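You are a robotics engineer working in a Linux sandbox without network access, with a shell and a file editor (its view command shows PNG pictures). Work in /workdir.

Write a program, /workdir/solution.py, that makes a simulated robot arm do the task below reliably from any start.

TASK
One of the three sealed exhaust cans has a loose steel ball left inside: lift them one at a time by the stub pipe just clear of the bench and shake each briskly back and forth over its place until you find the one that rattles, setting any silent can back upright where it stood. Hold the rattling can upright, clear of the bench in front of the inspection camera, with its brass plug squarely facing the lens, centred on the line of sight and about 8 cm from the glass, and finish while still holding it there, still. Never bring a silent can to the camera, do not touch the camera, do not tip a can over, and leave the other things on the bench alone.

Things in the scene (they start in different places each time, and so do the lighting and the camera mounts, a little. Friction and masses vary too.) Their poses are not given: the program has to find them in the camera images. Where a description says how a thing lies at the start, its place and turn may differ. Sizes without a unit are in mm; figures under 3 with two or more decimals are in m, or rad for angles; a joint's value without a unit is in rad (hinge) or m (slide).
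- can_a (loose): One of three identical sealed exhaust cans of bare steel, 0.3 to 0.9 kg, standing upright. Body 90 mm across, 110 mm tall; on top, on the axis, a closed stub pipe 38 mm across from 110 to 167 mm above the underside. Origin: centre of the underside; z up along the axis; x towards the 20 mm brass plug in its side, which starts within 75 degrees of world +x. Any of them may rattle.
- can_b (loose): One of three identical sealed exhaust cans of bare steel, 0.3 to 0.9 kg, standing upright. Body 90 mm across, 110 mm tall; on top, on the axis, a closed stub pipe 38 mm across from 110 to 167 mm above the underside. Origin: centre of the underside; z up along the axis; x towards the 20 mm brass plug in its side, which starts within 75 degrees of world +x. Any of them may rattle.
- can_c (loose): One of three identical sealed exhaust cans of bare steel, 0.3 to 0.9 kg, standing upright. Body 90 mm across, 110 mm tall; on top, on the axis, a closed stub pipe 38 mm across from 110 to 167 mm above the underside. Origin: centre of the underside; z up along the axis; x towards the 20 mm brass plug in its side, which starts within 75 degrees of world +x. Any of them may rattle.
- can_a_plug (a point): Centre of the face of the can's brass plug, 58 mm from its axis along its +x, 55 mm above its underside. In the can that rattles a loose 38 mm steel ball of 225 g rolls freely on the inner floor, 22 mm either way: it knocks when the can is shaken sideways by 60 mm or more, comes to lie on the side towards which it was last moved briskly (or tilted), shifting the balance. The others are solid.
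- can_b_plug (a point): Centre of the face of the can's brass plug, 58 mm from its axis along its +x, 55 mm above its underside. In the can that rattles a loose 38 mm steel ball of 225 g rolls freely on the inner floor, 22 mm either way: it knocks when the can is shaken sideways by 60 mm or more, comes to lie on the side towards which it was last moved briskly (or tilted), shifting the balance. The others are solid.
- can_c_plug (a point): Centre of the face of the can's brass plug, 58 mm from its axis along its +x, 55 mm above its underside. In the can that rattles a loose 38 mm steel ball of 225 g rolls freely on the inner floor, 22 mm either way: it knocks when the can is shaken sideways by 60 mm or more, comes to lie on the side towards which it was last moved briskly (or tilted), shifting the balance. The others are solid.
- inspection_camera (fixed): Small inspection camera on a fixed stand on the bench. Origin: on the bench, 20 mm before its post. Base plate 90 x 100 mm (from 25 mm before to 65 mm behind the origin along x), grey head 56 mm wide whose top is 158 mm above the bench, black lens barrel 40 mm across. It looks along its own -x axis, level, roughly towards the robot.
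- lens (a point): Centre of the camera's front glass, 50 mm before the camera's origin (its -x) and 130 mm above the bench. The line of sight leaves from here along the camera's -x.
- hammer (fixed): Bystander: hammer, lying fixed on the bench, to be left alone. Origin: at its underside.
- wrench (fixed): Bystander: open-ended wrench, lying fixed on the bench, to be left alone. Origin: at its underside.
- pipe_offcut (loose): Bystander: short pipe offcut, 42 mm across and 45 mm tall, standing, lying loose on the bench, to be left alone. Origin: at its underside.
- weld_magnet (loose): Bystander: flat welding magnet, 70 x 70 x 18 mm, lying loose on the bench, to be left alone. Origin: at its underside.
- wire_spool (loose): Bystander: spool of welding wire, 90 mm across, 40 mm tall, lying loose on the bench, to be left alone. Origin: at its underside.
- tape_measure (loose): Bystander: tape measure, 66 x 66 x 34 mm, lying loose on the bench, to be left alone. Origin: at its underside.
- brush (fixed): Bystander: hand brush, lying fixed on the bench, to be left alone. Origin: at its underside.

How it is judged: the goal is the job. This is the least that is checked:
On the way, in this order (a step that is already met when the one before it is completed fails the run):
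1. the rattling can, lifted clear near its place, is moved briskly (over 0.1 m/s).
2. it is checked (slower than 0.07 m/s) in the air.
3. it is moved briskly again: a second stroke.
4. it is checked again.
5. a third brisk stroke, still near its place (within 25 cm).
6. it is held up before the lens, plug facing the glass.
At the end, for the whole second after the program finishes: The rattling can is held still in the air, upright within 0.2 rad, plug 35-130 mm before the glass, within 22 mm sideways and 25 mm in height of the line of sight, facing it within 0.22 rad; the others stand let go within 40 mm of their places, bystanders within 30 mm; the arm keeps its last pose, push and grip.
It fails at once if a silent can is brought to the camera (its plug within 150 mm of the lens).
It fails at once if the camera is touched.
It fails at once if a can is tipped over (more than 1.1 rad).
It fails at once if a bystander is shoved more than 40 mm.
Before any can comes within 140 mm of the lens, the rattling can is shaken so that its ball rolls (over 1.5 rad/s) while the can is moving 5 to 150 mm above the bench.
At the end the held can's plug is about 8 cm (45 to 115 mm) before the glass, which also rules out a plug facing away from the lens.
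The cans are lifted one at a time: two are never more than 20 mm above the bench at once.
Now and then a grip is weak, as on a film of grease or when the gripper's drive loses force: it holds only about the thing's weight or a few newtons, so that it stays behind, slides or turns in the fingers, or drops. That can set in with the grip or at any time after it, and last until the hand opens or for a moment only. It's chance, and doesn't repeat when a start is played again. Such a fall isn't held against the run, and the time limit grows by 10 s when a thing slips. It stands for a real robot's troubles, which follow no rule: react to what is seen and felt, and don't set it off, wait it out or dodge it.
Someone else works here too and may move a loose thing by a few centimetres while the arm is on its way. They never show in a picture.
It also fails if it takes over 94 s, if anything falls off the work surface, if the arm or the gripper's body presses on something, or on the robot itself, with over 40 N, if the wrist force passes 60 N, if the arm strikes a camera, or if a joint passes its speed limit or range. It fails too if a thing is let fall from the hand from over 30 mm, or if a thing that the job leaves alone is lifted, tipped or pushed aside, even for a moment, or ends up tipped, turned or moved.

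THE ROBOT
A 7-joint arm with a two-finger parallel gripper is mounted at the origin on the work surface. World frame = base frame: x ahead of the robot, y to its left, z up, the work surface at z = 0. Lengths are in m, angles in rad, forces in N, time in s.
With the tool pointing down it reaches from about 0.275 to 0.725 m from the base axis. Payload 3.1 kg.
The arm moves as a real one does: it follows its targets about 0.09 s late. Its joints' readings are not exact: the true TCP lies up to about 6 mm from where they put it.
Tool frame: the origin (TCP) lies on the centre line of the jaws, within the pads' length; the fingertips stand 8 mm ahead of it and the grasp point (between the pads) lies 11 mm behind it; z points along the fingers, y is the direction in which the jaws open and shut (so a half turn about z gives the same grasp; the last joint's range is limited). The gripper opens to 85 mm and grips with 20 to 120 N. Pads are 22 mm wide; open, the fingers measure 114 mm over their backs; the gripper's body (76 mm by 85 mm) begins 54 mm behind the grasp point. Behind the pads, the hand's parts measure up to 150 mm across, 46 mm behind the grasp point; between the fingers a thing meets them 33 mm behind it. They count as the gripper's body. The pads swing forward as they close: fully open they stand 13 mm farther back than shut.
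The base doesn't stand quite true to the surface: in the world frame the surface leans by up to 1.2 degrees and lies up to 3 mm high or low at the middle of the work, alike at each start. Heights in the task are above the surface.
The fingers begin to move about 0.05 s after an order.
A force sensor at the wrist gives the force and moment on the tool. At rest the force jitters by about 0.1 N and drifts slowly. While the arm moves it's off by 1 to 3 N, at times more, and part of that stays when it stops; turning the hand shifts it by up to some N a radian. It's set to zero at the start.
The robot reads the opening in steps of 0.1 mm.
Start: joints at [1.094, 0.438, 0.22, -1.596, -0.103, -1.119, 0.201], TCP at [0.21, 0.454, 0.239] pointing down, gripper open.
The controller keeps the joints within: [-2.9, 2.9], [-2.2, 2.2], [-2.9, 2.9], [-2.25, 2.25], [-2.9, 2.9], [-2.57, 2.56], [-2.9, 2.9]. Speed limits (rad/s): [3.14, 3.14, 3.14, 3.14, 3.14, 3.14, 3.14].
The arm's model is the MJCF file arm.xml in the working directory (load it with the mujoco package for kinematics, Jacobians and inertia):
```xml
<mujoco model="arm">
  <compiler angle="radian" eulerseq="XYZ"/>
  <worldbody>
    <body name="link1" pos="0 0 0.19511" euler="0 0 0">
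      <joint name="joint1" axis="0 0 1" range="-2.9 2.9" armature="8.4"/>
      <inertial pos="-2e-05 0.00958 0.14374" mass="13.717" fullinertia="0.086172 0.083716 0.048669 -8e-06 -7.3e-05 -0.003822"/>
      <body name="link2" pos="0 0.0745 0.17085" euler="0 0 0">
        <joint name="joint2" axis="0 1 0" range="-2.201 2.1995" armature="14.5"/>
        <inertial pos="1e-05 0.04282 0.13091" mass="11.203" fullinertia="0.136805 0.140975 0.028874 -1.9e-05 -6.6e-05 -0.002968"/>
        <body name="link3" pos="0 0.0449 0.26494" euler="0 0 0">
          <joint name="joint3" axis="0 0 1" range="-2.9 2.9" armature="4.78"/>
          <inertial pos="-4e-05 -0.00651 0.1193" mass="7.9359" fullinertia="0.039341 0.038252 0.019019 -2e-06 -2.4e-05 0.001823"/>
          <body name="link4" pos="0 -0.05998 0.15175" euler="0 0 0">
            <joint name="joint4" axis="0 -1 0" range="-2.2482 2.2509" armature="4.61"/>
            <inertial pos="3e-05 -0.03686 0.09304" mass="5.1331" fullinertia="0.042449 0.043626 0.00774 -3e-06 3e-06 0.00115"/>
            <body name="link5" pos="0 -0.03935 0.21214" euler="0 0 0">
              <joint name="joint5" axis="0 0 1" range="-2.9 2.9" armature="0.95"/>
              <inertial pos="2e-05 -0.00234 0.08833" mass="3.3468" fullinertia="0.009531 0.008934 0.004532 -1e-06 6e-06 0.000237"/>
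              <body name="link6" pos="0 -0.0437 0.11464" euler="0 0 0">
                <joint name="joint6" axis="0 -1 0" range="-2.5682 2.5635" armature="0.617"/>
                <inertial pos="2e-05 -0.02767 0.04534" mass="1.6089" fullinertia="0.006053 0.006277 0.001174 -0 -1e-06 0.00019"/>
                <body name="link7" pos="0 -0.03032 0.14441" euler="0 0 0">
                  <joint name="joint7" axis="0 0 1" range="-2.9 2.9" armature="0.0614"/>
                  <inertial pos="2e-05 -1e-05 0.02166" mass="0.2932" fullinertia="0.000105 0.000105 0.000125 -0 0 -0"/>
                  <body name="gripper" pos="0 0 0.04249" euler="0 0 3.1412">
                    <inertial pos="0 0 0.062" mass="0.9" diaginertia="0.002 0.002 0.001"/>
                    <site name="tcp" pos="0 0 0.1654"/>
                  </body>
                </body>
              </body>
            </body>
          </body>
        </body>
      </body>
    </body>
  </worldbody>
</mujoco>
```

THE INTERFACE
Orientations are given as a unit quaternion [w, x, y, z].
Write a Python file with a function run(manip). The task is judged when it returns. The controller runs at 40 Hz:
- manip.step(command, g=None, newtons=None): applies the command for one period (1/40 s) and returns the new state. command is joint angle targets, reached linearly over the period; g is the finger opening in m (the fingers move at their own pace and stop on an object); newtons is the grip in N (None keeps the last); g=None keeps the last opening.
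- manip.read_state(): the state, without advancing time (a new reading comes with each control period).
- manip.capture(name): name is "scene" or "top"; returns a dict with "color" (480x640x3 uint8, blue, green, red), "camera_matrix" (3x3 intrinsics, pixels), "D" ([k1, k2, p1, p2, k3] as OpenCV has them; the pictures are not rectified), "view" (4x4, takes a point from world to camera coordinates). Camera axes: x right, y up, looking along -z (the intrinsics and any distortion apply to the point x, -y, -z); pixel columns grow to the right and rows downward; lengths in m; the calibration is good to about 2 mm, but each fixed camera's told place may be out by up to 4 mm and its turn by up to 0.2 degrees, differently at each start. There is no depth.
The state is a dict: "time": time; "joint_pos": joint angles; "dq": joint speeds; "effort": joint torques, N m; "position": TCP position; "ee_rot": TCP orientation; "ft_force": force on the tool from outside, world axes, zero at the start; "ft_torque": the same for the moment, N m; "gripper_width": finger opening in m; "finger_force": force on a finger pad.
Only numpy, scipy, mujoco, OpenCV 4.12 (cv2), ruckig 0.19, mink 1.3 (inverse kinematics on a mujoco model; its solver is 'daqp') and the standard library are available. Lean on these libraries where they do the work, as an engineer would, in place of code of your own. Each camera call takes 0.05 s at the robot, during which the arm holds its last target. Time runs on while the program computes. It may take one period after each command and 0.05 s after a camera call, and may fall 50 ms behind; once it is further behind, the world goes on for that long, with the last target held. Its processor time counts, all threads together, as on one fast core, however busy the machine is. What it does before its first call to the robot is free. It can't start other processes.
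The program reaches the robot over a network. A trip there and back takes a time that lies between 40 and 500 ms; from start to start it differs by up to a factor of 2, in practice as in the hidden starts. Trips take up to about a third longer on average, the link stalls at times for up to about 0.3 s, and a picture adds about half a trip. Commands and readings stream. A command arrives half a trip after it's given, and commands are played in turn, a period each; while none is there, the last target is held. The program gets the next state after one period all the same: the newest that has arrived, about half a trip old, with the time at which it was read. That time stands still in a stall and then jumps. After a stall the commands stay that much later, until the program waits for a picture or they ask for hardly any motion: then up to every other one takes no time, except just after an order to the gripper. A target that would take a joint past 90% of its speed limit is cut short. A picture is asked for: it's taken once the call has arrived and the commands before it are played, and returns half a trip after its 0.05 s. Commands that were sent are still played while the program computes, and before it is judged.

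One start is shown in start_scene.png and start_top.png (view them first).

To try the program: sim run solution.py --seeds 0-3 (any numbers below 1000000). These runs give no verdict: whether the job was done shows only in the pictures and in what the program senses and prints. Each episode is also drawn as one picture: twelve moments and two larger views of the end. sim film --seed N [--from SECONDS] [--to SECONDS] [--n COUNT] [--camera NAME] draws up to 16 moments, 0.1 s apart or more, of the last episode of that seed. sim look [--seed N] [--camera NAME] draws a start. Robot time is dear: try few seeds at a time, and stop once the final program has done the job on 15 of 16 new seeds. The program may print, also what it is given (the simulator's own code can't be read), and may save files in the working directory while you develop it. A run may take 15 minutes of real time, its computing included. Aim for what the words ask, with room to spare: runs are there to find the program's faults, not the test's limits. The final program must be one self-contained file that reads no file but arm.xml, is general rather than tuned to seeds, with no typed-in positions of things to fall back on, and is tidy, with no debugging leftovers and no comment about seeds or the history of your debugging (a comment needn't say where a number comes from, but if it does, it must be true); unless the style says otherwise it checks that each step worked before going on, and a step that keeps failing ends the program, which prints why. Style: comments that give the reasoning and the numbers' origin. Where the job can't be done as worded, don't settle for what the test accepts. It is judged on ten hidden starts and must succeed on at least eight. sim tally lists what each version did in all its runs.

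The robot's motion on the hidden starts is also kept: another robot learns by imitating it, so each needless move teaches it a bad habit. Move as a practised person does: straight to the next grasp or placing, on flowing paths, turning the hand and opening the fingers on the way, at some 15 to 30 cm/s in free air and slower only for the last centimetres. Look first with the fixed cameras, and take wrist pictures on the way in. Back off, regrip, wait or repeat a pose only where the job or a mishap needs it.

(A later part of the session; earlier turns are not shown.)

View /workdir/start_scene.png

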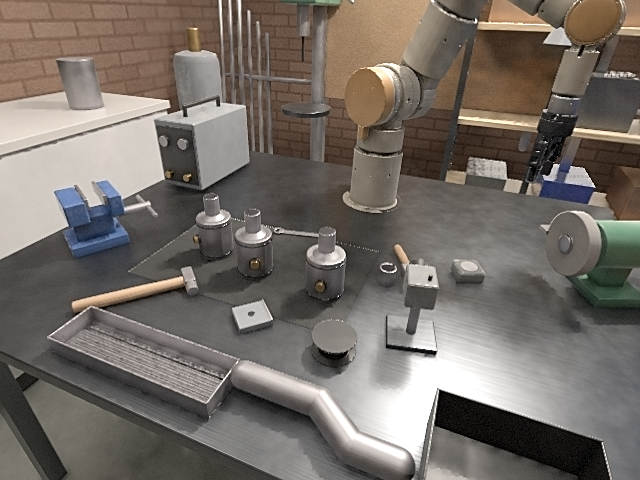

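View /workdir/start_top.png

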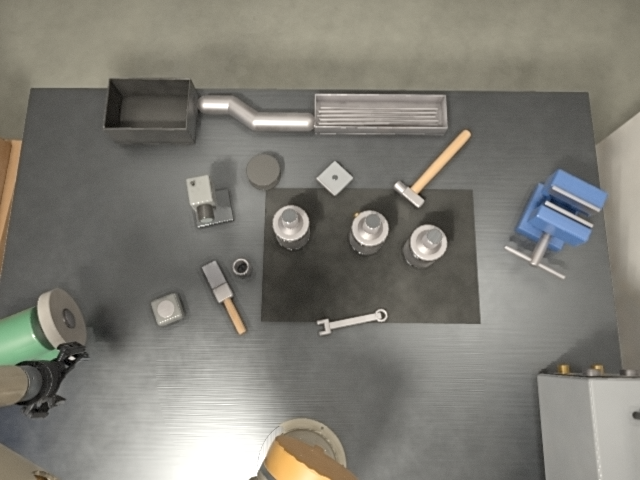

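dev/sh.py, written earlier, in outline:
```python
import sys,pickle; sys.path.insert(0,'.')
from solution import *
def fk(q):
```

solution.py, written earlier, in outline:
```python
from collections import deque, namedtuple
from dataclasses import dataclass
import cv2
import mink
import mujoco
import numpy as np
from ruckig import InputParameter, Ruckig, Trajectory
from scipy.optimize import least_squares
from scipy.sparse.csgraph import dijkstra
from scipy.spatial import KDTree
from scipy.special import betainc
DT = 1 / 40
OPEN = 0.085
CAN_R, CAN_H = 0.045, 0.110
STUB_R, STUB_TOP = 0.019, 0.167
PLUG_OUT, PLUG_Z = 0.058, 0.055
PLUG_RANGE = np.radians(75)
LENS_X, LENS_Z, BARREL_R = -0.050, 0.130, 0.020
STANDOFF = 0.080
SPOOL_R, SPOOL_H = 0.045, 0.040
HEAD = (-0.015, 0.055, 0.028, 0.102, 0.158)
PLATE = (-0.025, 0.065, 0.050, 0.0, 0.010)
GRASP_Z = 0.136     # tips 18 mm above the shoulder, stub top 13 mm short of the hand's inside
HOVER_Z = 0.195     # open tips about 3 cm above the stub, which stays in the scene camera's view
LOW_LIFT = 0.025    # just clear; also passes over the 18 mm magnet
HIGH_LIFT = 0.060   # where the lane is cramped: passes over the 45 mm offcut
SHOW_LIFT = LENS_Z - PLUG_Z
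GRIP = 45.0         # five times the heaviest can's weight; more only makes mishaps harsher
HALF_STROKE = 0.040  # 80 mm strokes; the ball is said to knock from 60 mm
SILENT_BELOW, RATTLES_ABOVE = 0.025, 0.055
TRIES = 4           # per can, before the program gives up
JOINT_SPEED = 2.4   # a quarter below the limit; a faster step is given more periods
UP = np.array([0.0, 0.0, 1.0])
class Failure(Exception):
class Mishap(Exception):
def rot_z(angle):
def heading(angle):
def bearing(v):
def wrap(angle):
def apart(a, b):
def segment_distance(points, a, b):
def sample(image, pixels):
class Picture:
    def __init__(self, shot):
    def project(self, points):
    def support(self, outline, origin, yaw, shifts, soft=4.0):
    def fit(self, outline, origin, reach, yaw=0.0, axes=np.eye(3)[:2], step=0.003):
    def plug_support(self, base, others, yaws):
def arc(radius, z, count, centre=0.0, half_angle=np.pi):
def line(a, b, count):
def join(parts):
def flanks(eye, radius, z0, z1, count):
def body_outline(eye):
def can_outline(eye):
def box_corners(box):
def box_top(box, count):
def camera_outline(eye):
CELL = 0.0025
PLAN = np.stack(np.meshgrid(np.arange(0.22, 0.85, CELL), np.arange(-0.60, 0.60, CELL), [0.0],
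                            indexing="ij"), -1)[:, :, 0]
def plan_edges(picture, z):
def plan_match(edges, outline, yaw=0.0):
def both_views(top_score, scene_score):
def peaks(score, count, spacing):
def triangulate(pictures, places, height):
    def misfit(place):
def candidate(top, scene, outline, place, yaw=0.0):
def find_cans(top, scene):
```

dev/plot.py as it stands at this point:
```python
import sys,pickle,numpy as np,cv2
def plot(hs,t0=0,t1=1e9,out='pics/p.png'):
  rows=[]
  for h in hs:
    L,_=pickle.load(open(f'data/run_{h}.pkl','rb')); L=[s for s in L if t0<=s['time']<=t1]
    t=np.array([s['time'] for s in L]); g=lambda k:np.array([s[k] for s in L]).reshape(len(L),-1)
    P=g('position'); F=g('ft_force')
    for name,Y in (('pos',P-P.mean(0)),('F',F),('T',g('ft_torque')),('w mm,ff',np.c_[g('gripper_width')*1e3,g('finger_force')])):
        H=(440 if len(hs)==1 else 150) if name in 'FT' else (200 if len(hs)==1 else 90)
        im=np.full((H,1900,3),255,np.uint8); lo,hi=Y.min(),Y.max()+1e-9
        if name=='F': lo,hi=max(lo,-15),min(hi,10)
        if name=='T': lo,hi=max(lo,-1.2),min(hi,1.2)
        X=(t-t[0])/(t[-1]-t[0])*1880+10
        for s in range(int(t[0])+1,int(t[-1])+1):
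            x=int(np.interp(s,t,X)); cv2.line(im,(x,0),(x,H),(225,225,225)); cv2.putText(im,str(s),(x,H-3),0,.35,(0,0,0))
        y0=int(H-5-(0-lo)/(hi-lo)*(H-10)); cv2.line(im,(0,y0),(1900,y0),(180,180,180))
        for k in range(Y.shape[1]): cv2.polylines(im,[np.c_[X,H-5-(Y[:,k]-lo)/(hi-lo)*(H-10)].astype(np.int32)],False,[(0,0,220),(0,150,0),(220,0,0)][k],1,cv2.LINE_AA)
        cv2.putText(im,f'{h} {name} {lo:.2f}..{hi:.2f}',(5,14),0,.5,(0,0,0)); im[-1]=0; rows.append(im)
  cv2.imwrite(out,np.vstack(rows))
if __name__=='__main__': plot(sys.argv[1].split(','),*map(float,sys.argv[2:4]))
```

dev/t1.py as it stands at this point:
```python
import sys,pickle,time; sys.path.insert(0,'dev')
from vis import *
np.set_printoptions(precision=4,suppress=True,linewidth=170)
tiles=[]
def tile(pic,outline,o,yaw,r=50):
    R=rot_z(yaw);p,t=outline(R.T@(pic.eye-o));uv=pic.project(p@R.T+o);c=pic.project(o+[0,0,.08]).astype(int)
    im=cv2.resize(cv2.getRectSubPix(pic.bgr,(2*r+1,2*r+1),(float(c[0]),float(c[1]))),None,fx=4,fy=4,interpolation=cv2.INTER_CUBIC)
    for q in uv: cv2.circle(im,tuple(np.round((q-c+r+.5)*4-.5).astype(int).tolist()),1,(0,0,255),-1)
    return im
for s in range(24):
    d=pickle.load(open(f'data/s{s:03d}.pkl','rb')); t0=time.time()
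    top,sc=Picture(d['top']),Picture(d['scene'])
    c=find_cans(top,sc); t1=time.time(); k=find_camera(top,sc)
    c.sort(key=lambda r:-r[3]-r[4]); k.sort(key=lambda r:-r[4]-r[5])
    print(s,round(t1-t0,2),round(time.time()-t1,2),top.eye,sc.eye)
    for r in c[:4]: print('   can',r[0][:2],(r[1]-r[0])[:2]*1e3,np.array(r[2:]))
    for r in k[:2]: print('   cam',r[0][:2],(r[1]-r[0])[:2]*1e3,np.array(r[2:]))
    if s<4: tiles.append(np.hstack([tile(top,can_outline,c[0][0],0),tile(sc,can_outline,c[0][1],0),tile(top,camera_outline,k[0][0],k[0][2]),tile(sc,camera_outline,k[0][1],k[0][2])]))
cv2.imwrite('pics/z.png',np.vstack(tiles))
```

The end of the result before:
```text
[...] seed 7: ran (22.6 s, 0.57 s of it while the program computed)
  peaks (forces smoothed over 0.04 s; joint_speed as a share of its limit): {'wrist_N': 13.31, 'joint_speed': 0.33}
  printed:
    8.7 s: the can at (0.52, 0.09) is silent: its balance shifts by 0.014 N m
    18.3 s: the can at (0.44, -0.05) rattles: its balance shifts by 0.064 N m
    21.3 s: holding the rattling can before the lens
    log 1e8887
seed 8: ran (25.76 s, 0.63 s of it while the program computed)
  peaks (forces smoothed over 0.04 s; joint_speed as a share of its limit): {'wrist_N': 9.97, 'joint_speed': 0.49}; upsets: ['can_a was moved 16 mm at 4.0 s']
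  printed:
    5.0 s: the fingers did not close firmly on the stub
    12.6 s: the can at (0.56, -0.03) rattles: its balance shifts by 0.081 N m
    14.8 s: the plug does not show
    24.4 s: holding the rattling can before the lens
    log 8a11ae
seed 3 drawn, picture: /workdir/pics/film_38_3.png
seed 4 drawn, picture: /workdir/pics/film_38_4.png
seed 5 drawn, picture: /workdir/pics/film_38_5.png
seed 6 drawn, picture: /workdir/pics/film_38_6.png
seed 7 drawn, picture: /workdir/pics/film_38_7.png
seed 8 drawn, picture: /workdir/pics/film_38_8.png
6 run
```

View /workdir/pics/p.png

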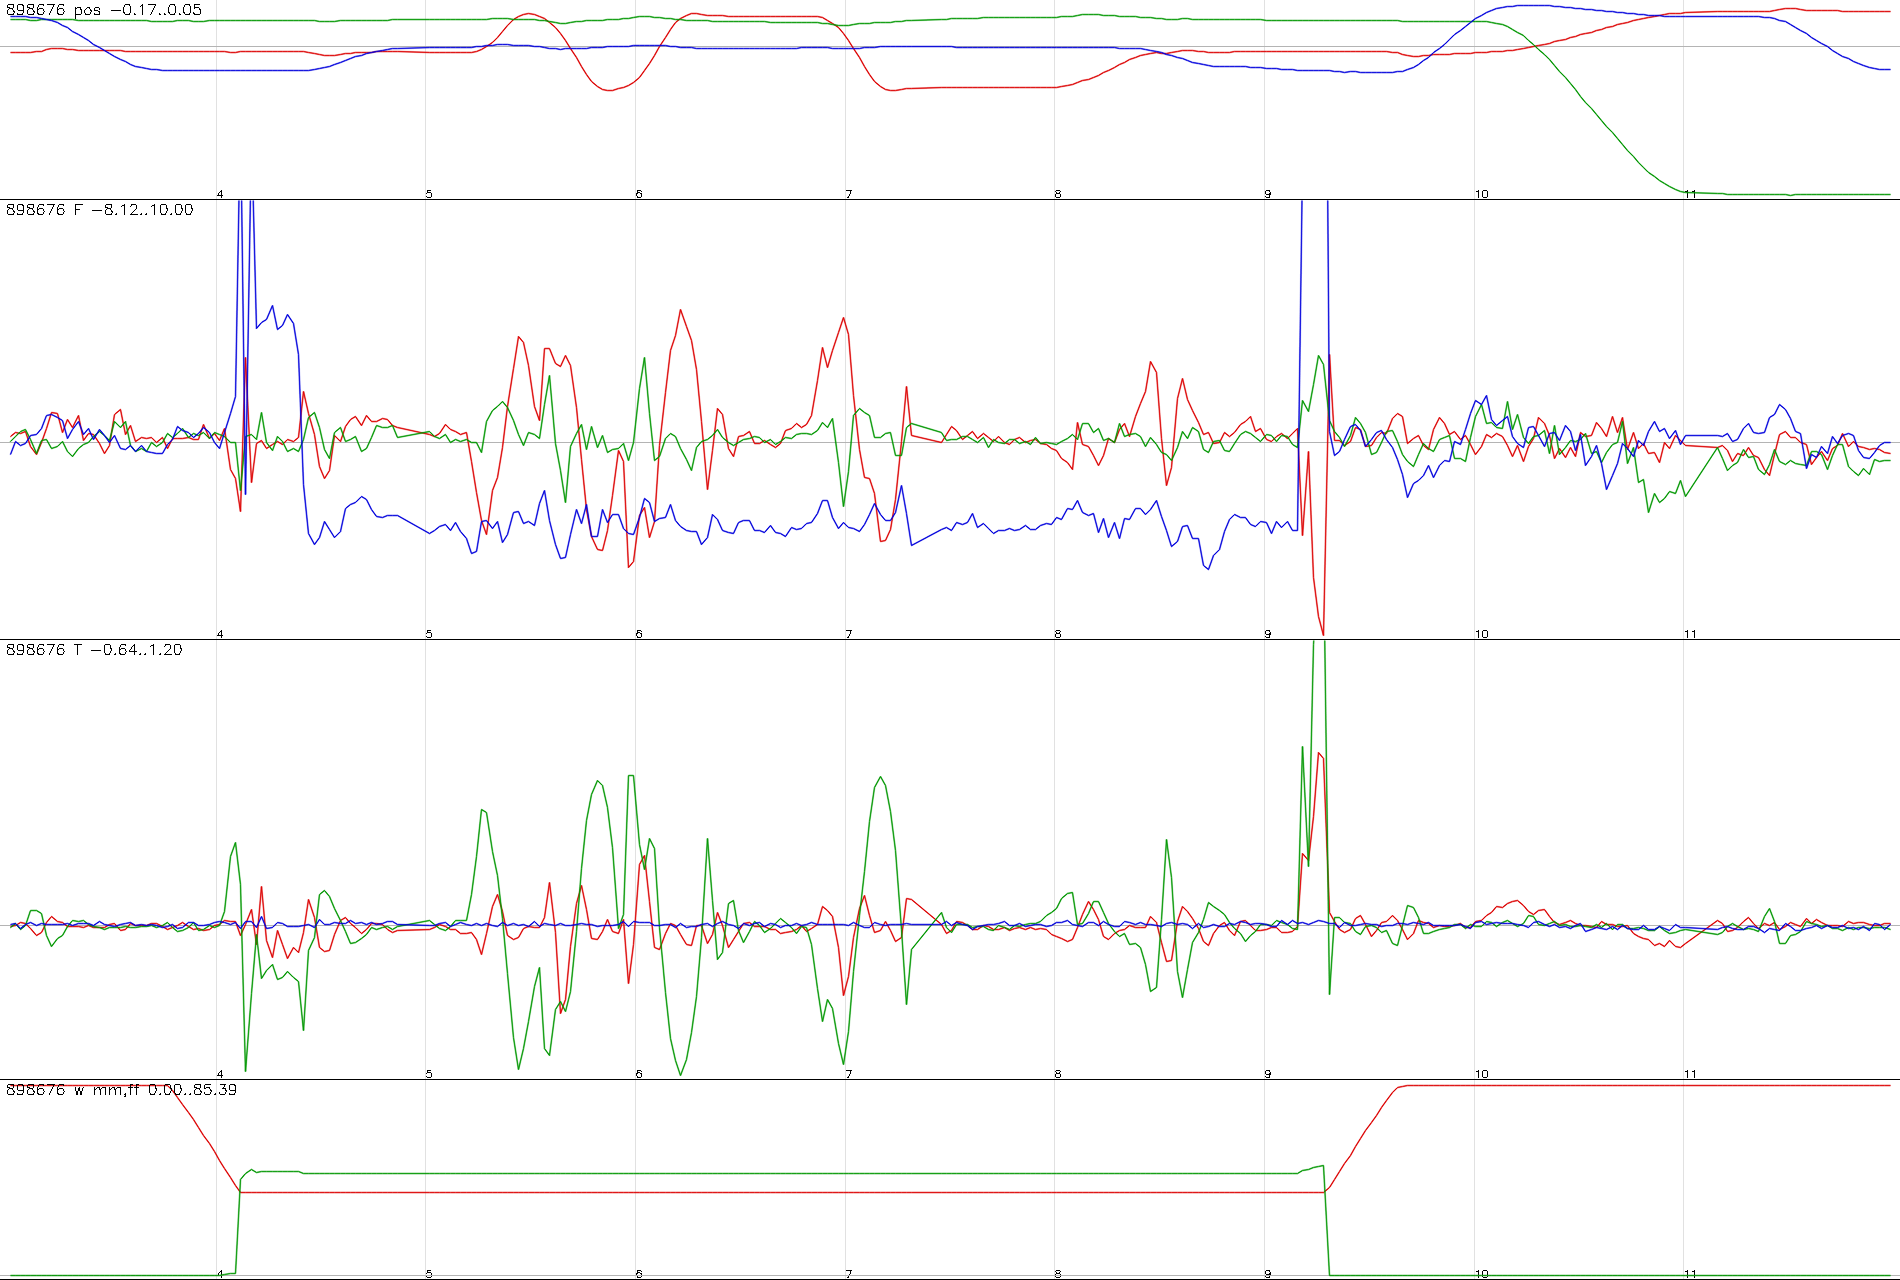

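```bash
cd /workdir; cat > dev/pp.py <<'E'
import sys,pickle; sys.path.insert(0,'.')
from solution import *
np.set_printoptions(precision=3,suppress=True,linewidth=200)
rows=[]
for h in sys.argv[1].split(','):
    L,pics=pickle.load(open(f'data/run_{h}.pkl','rb'))
    for n,i,p in pics[2:]:
        pic=Picture(p); s=L[min(i,len(L)-1)]; c=pic.project(np.r_[s['position'][:2],s['position'][2]-.06])
        im=cv2.resize(cv2.getRectSubPix(pic.bgr,(106,126),(float(c[0]),float(c[1]))),None,fx=3,fy=3,interpolation=cv2.INTER_CUBIC)
        cv2.putText(im,f"{h} {s['time']:.1f} z{s['position'][2]:.3f}",(3,14),0,.5,(0,255,255)); rows.append(im)
while len(rows)%6: rows.append(im*0)
cv2.imwrite('pics/z.png',np.vstack([np.hstack(rows[i:i+6]) for i in range(0,len(rows),6)]))
E
python dev/pp.py 932589,8a11ae; python dev/plot.py 7d275e 3 14; python - <<'E'
import pickle
L,p=pickle.load(open('/workdir/data/run_8a11ae.pkl','rb'))
for s in L:
    if 3.1<s['time']<5.1: print(round(s['time'],2),s['position'].round(3),s['ft_force'].round(1),round(s['gripper_width'],4),round(s['finger_force']))
E
```

View /workdir/pics/z.png

View /workdir/pics/p.png

```text
3.12 [0.493 0.037 0.204] [ 0.2 -1.4  0.5] 0.0854 0
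3.14 [0.497 0.031 0.204] [-0.5  1.1  0.1] 0.0854 0
3.17 [0.501 0.026 0.203] [ 0.2  0.6 -0.2] 0.0854 0
3.19 [0.505 0.02  0.203] [-0.2  1.3 -0.8] 0.0854 0
3.22 [0.508 0.014 0.202] [0.3 0.3 0.1] 0.0854 0
3.24 [0.512 0.008 0.202] [ 0.4  0.5 -1.1] 0.0854 0
3.27 [0.516 0.003 0.201] [ 0.1  0.8 -0.6] 0.0854 0
3.29 [ 0.52  -0.003  0.201] [ 0.2  0.6 -1.2] 0.0854 0
3.32 [ 0.524 -0.009  0.2  ] [ 0.9 -0.2  0.3] 0.0854 0
3.34 [ 0.527 -0.014  0.2  ] [ 1.6 -0.5 -0.2] 0.0854 0
3.37 [ 0.531 -0.019  0.199] [ 0.6 -0.2 -0.9] 0.0854 0
3.39 [ 0.534 -0.024  0.199] [ 1.4 -1.1  0.2] 0.0854 0
3.42 [ 0.536 -0.028  0.198] [ 0.3 -0.5  0.5] 0.0854 0
3.44 [ 0.539 -0.031  0.198] [ 0.3  0.2 -0.3] 0.0854 0
3.47 [ 0.541 -0.035  0.197] [-0.3 -0.2 -0. ] 0.0854 0
3.49 [ 0.543 -0.037  0.197] [ 0.8 -0.5 -0.2] 0.0854 0
3.52 [ 0.544 -0.04   0.197] [ 0.6 -0.8 -0.7] 0.0854 0
3.54 [ 0.545 -0.041  0.196] [ 0.5 -0.4 -1. ] 0.0854 0
3.73 [ 0.547 -0.044  0.195] [ 0.6  0.6 -0.1] 0.0854 0
3.76 [ 0.547 -0.044  0.195] [ 0.5  0.4 -0.2] 0.0854 0
3.78 [ 0.547 -0.044  0.195] [ 0.5  0.1 -0. ] 0.0854 0
3.81 [ 0.547 -0.044  0.195] [ 0.5  0.1 -0.2] 0.0854 0
3.83 [ 0.547 -0.044  0.195] [0.6 0.2 0.1] 0.0854 0
3.86 [ 0.547 -0.044  0.195] [0.8 0.2 0. ] 0.0854 0
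3.88 [ 0.547 -0.044  0.195] [0.6 0.2 0. ] 0.0854 0
3.91 [ 0.547 -0.044  0.195] [0.8 0.6 0.1] 0.0854 0
3.93 [ 0.547 -0.044  0.195] [ 0.7  0.3 -0.1] 0.0854 0
3.96 [ 0.547 -0.044  0.194] [0.4 0.6 0.3] 0.0854 0
3.98 [ 0.547 -0.045  0.194] [0.3 0.3 0.2] 0.0854 0
4.01 [ 0.547 -0.045  0.193] [-0.8  0.2  0.6] 0.0854 0
4.03 [ 0.548 -0.045  0.192] [-0.4  0.7  1.1] 0.0854 0
4.06 [ 0.549 -0.044  0.191] [0.4 0.8 0.9] 0.0854 0
4.08 [ 0.55  -0.044  0.189] [0.7 0.7 1.2] 0.0854 0
4.11 [ 0.55  -0.044  0.186] [0.1 0.1 0.4] 0.0854 0
4.13 [ 0.55  -0.044  0.183] [0.5 0.3 0.5] 0.0854 0
4.16 [ 0.549 -0.044  0.179] [0.2 0.1 0.3] 0.0854 0
4.18 [ 0.549 -0.044  0.175] [0.2 0.3 0.1] 0.0854 0
4.21 [ 0.548 -0.044  0.171] [-1.   0.1 -0.4] 0.0854 0
4.23 [ 0.548 -0.044  0.168] [-1.   0.3 -0.5] 0.0854 0
4.26 [ 0.547 -0.044  0.164] [ 0.4  0.2 -0.8] 0.0854 0
4.28 [ 0.547 -0.044  0.16 ] [ 0.8  0.5 -0.8] 0.0854 0
4.31 [ 0.547 -0.044  0.157] [ 0.8 -0.1  0.2] 0.0854 0
4.33 [ 0.547 -0.044  0.153] [ 0.6  0.5 -1.1] 0.0854 0
4.36 [ 0.547 -0.044  0.15 ] [ 0.1  0.3 -0.8] 0.0854 0
4.38 [ 0.547 -0.044  0.147] [-0.2  1.5 -0.6] 0.0854 0
4.41 [ 0.547 -0.044  0.144] [ 0.2  0.3 -0.1] 0.0854 0
4.43 [ 0.547 -0.044  0.141] [ 0.5 -0.4 -0.7] 0.0854 0
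4.46 [ 0.547 -0.044  0.139] [ 0.5 -0.3 -0.4] 0.0854 0
4.48 [ 0.547 -0.044  0.138] [ 0.1 -0.4 -0.9] 0.0854 0
4.51 [ 0.546 -0.044  0.136] [ 0.4 -0.3 -0.5] 0.0854 0
4.53 [ 0.547 -0.044  0.136] [-0.   0.4 -0.6] 0.0854 0
4.56 [ 0.547 -0.044  0.135] [ 0.1  0.7 -0.4] 0.0854 0
4.58 [ 0.547 -0.044  0.135] [ 0.1  0.2 -0.1] 0.0854 0
4.61 [ 0.547 -0.044  0.135] [-0.1  0.2  0.3] 0.0854 0
4.63 [ 0.547 -0.044  0.135] [0.3 0.2 0.2] 0.083 0
4.66 [ 0.548 -0.044  0.136] [0.4 0.2 0.4] 0.0798 0
4.68 [ 0.548 -0.044  0.135] [0.2 0.3 0.3] 0.0766 0
4.71 [ 0.547 -0.044  0.135] [0.  0.5 0.1] 0.0732 0
4.73 [ 0.547 -0.044  0.135] [ 0.1  0.3 -0.4] 0.0698 0
4.76 [ 0.548 -0.044  0.135] [ 0.   0.4 -0.2] 0.0662 0
4.78 [ 0.548 -0.044  0.135] [ 0.2  0.6 -0.1] 0.0626 0
4.81 [ 0.548 -0.044  0.135] [0.4 0.5 0.2] 0.0591 0
4.83 [ 0.548 -0.044  0.135] [0.5 0.7 0.4] 0.0553 0
4.86 [ 0.548 -0.044  0.135] [0.2 0.5 0.4] 0.0516 0
4.88 [ 0.548 -0.044  0.135] [0.4 0.1 0.1] 0.0477 0
4.91 [ 0.547 -0.044  0.135] [0.4 0.2 0.2] 0.0439 0
4.93 [ 0.547 -0.044  0.135] [0.1 0.3 0.4] 0.04 0
4.96 [ 0.547 -0.044  0.135] [0.1 0.7 0.4] 0.0362 0
4.98 [ 0.547 -0.044  0.135] [-4.2  1.2  2.6] 0.0322 1
5.01 [ 0.547 -0.044  0.135] [-3.9  1.6  7.9] 0.0294 36
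5.03 [ 0.548 -0.044  0.135] [ 2.3  0.2 -4. ] 0.0294 37
5.06 [ 0.548 -0.044  0.135] [0.1 0.7 8. ] 0.0294 37
5.08 [ 0.548 -0.044  0.135] [-0.2  1.4  7.1] 0.0294 37
```

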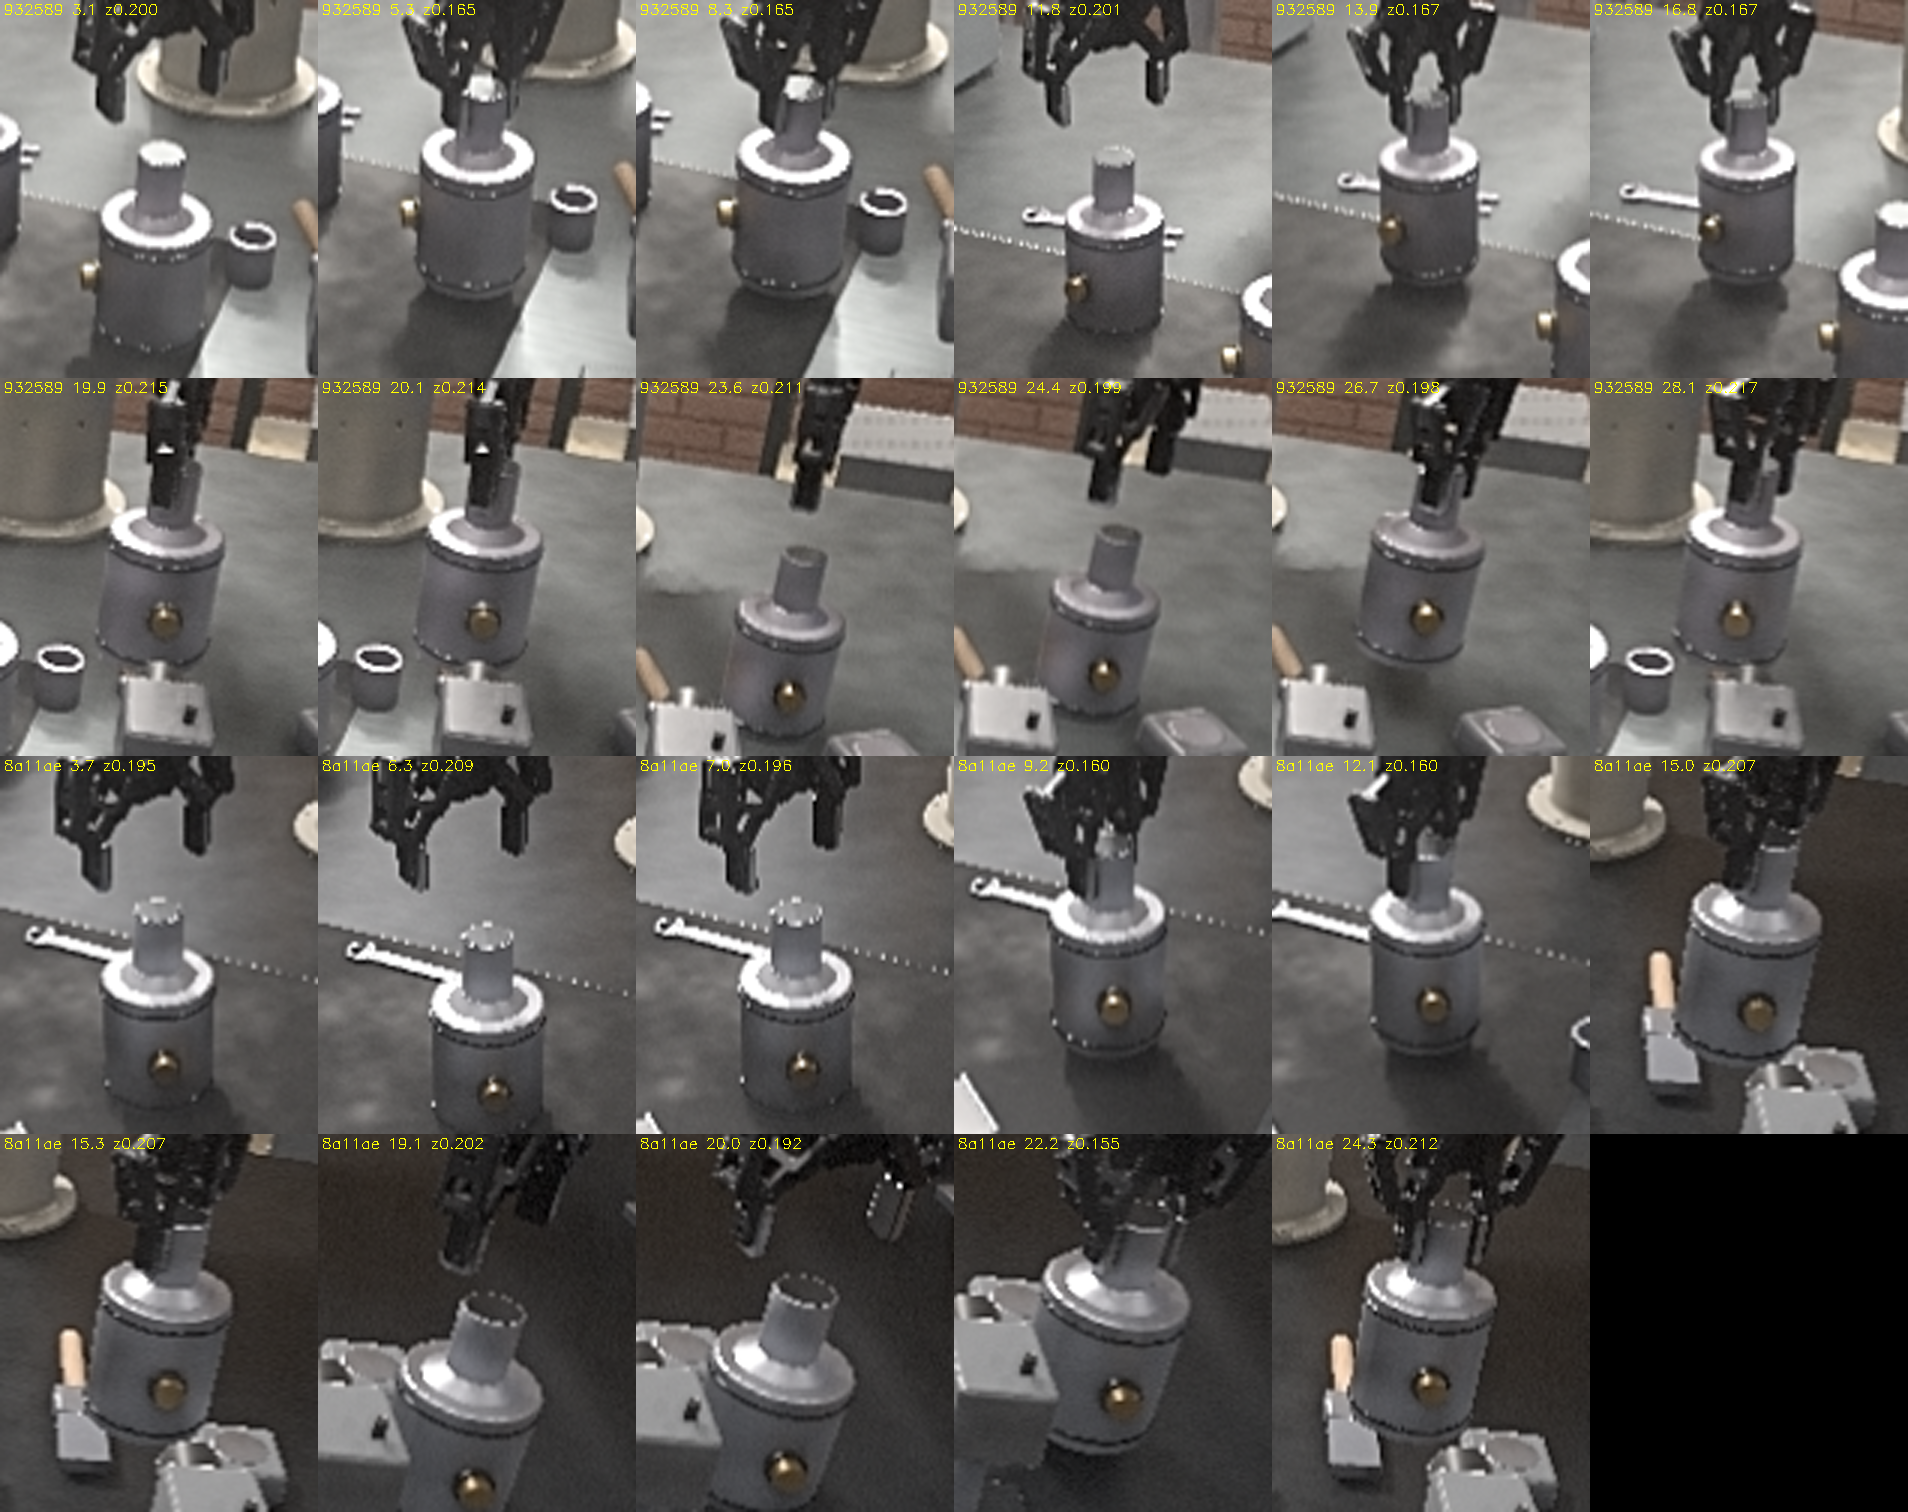

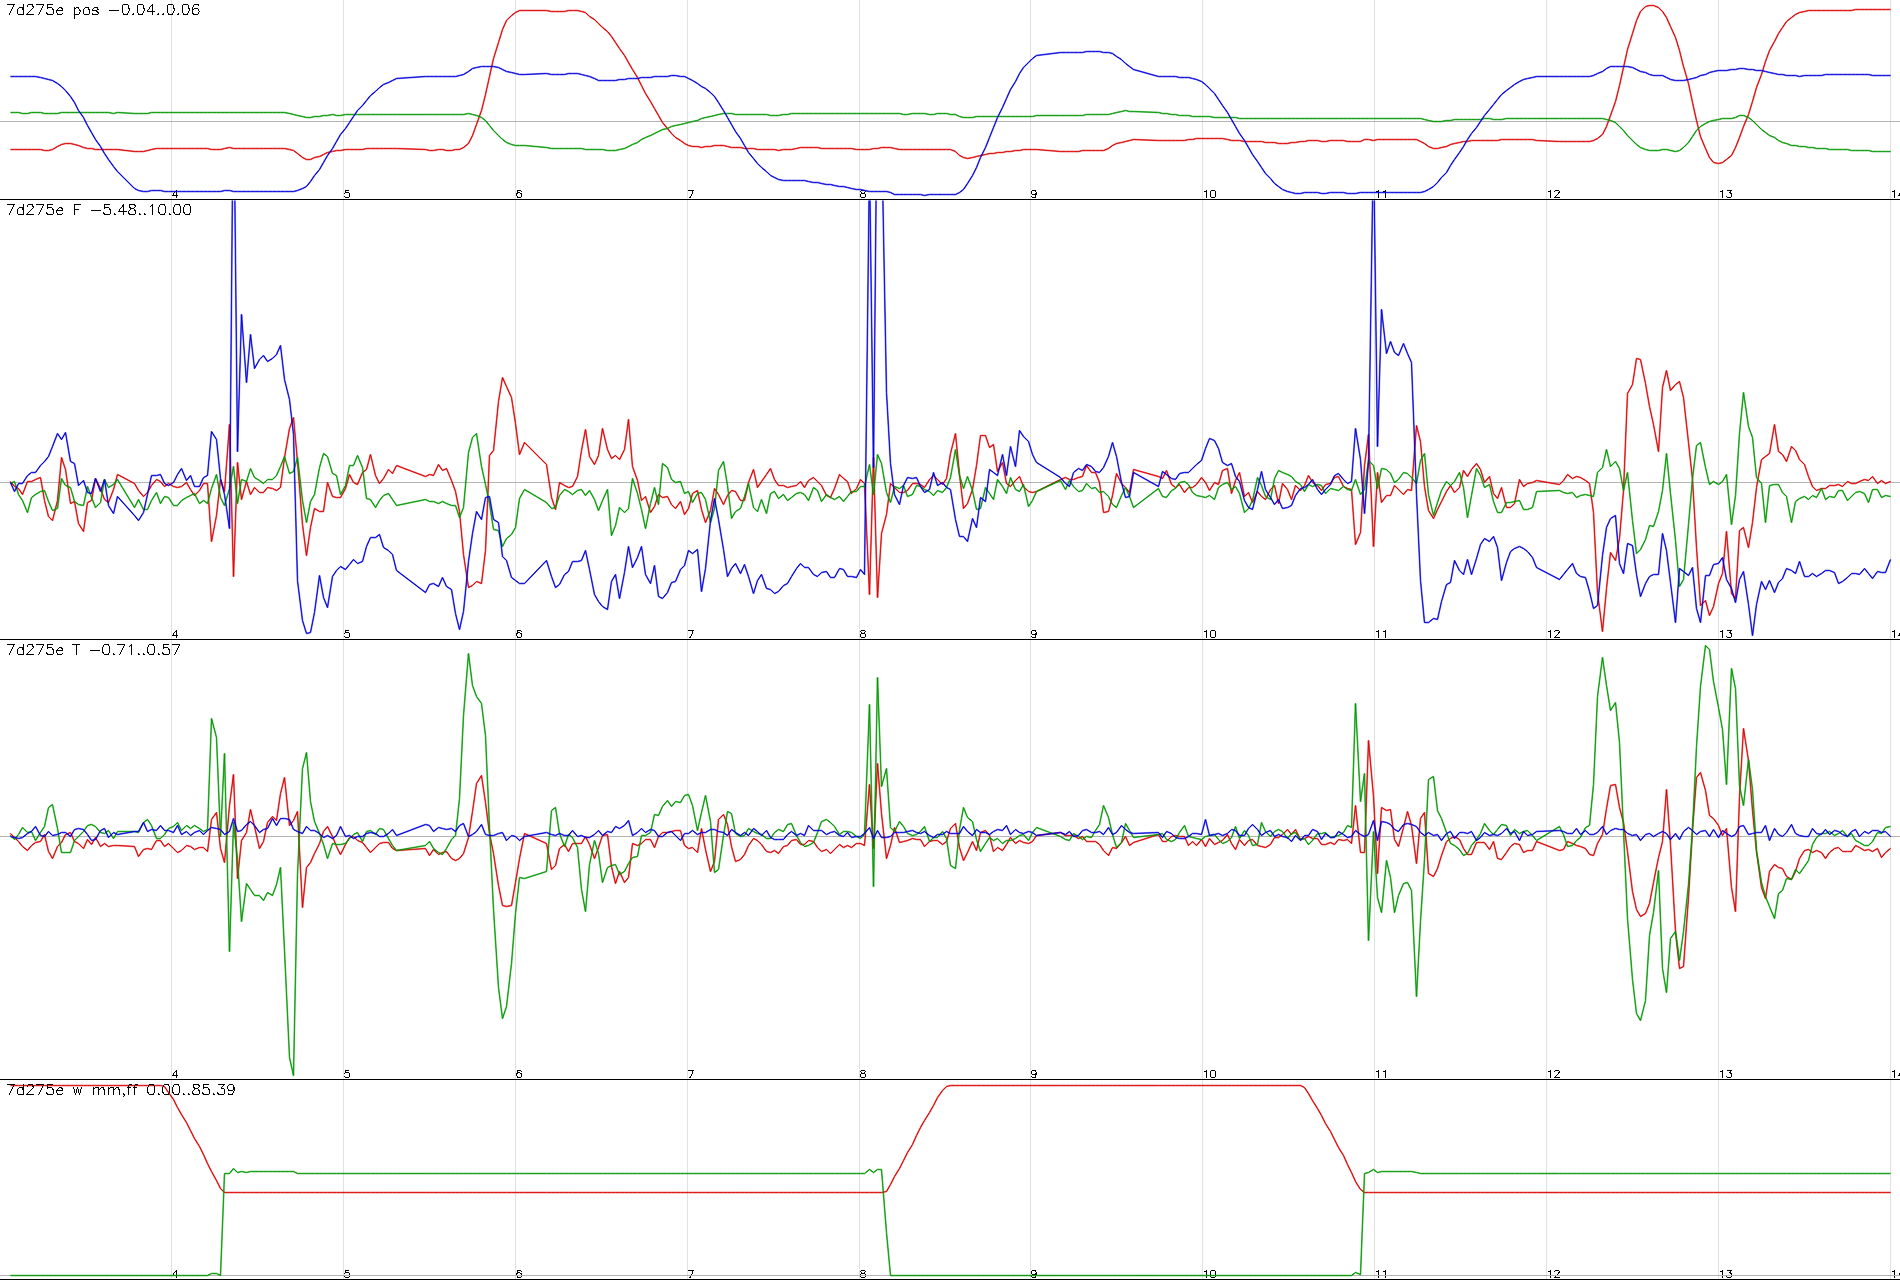

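```bash
cd /workdir; python dev/sh.py bbf8dc,932589,7d275e,1a50f1,1e8887,8a11ae; sed -i 's/v>0.33/v>0.26/' dev/sh.py;  python dev/sh.py bbf8dc,932589,7d275e,1a50f1,1e8887,8a11ae; python - <<'E'
import sys; sys.path.insert(0,'/workdir/dev')
from sh import *
for h in 'bbf8dc,932589,7d275e,1a50f1,1e8887,8a11ae,9e4d82,1cfa72,898676'.split(','):
    L,pics=pickle.load(open(f'data/run_{h}.pkl','rb'))
    g=lambda k:np.array([s[k] for s in L]); F,ff=g('ft_force')[:,2],g('finger_force')
    I=[i for n,i,p in pics]
    for a,b in zip(I,I[1:]):
        if ff[a:b].size>80 and ff[a:b].min()>20 and ff[a-60]<5:
            l=F[a:a+3].mean(); print(h,round(l,1),[round(np.convolve(F[a:b+15],np.ones(n)/n,'valid').max()-l,1) for n in (4,6,10,14)])
E
```

View /workdir/pics/p.png

```text
bbf8dc -8.8 [np.float64(1.3), np.float64(1.1), np.float64(0.5), np.float64(0.5)]
932589 -6.3 [np.float64(1.5), np.float64(1.5), np.float64(1.3), np.float64(0.9)]
932589 -6.7 [np.float64(1.2), np.float64(0.9), np.float64(0.9), np.float64(0.7)]
7d275e -3.3 [np.float64(1.6), np.float64(1.2), np.float64(0.8), np.float64(0.6)]
7d275e -6.7 [np.float64(1.6), np.float64(1.2), np.float64(0.9), np.float64(0.9)]
7d275e -6.0 [np.float64(1.0), np.float64(1.0), np.float64(0.6), np.float64(0.5)]
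1a50f1 -5.7 [np.float64(1.9), np.float64(1.5), np.float64(0.9), np.float64(0.8)]
1a50f1 -4.3 [np.float64(1.2), np.float64(1.0), np.float64(0.6), np.float64(0.4)]
1a50f1 -5.2 [np.float64(1.5), np.float64(1.1), np.float64(0.6), np.float64(0.6)]
1e8887 -4.5 [np.float64(1.1), np.float64(0.8), np.float64(0.7), np.float64(0.5)]
1e8887 -8.6 [np.float64(1.9), np.float64(1.4), np.float64(0.8), np.float64(0.7)]
8a11ae -6.6 [np.float64(1.4), np.float64(1.2), np.float64(1.2), np.float64(1.0)]
9e4d82 -3.8 [np.float64(1.4), np.float64(1.3), np.float64(1.1), np.float64(0.9)]
9e4d82 -7.5 [np.float64(1.7), np.float64(1.6), np.float64(1.2), np.float64(0.9)]
1cfa72 -7.6 [np.float64(1.1), np.float64(0.9), np.float64(0.6), np.float64(0.5)]
898676 -3.7 [np.float64(1.0), np.float64(0.9), np.float64(0.7), np.float64(0.6)]
898676 -6.1 [np.float64(1.0), np.float64(0.9), np.float64(0.9), np.float64(0.8)]
```

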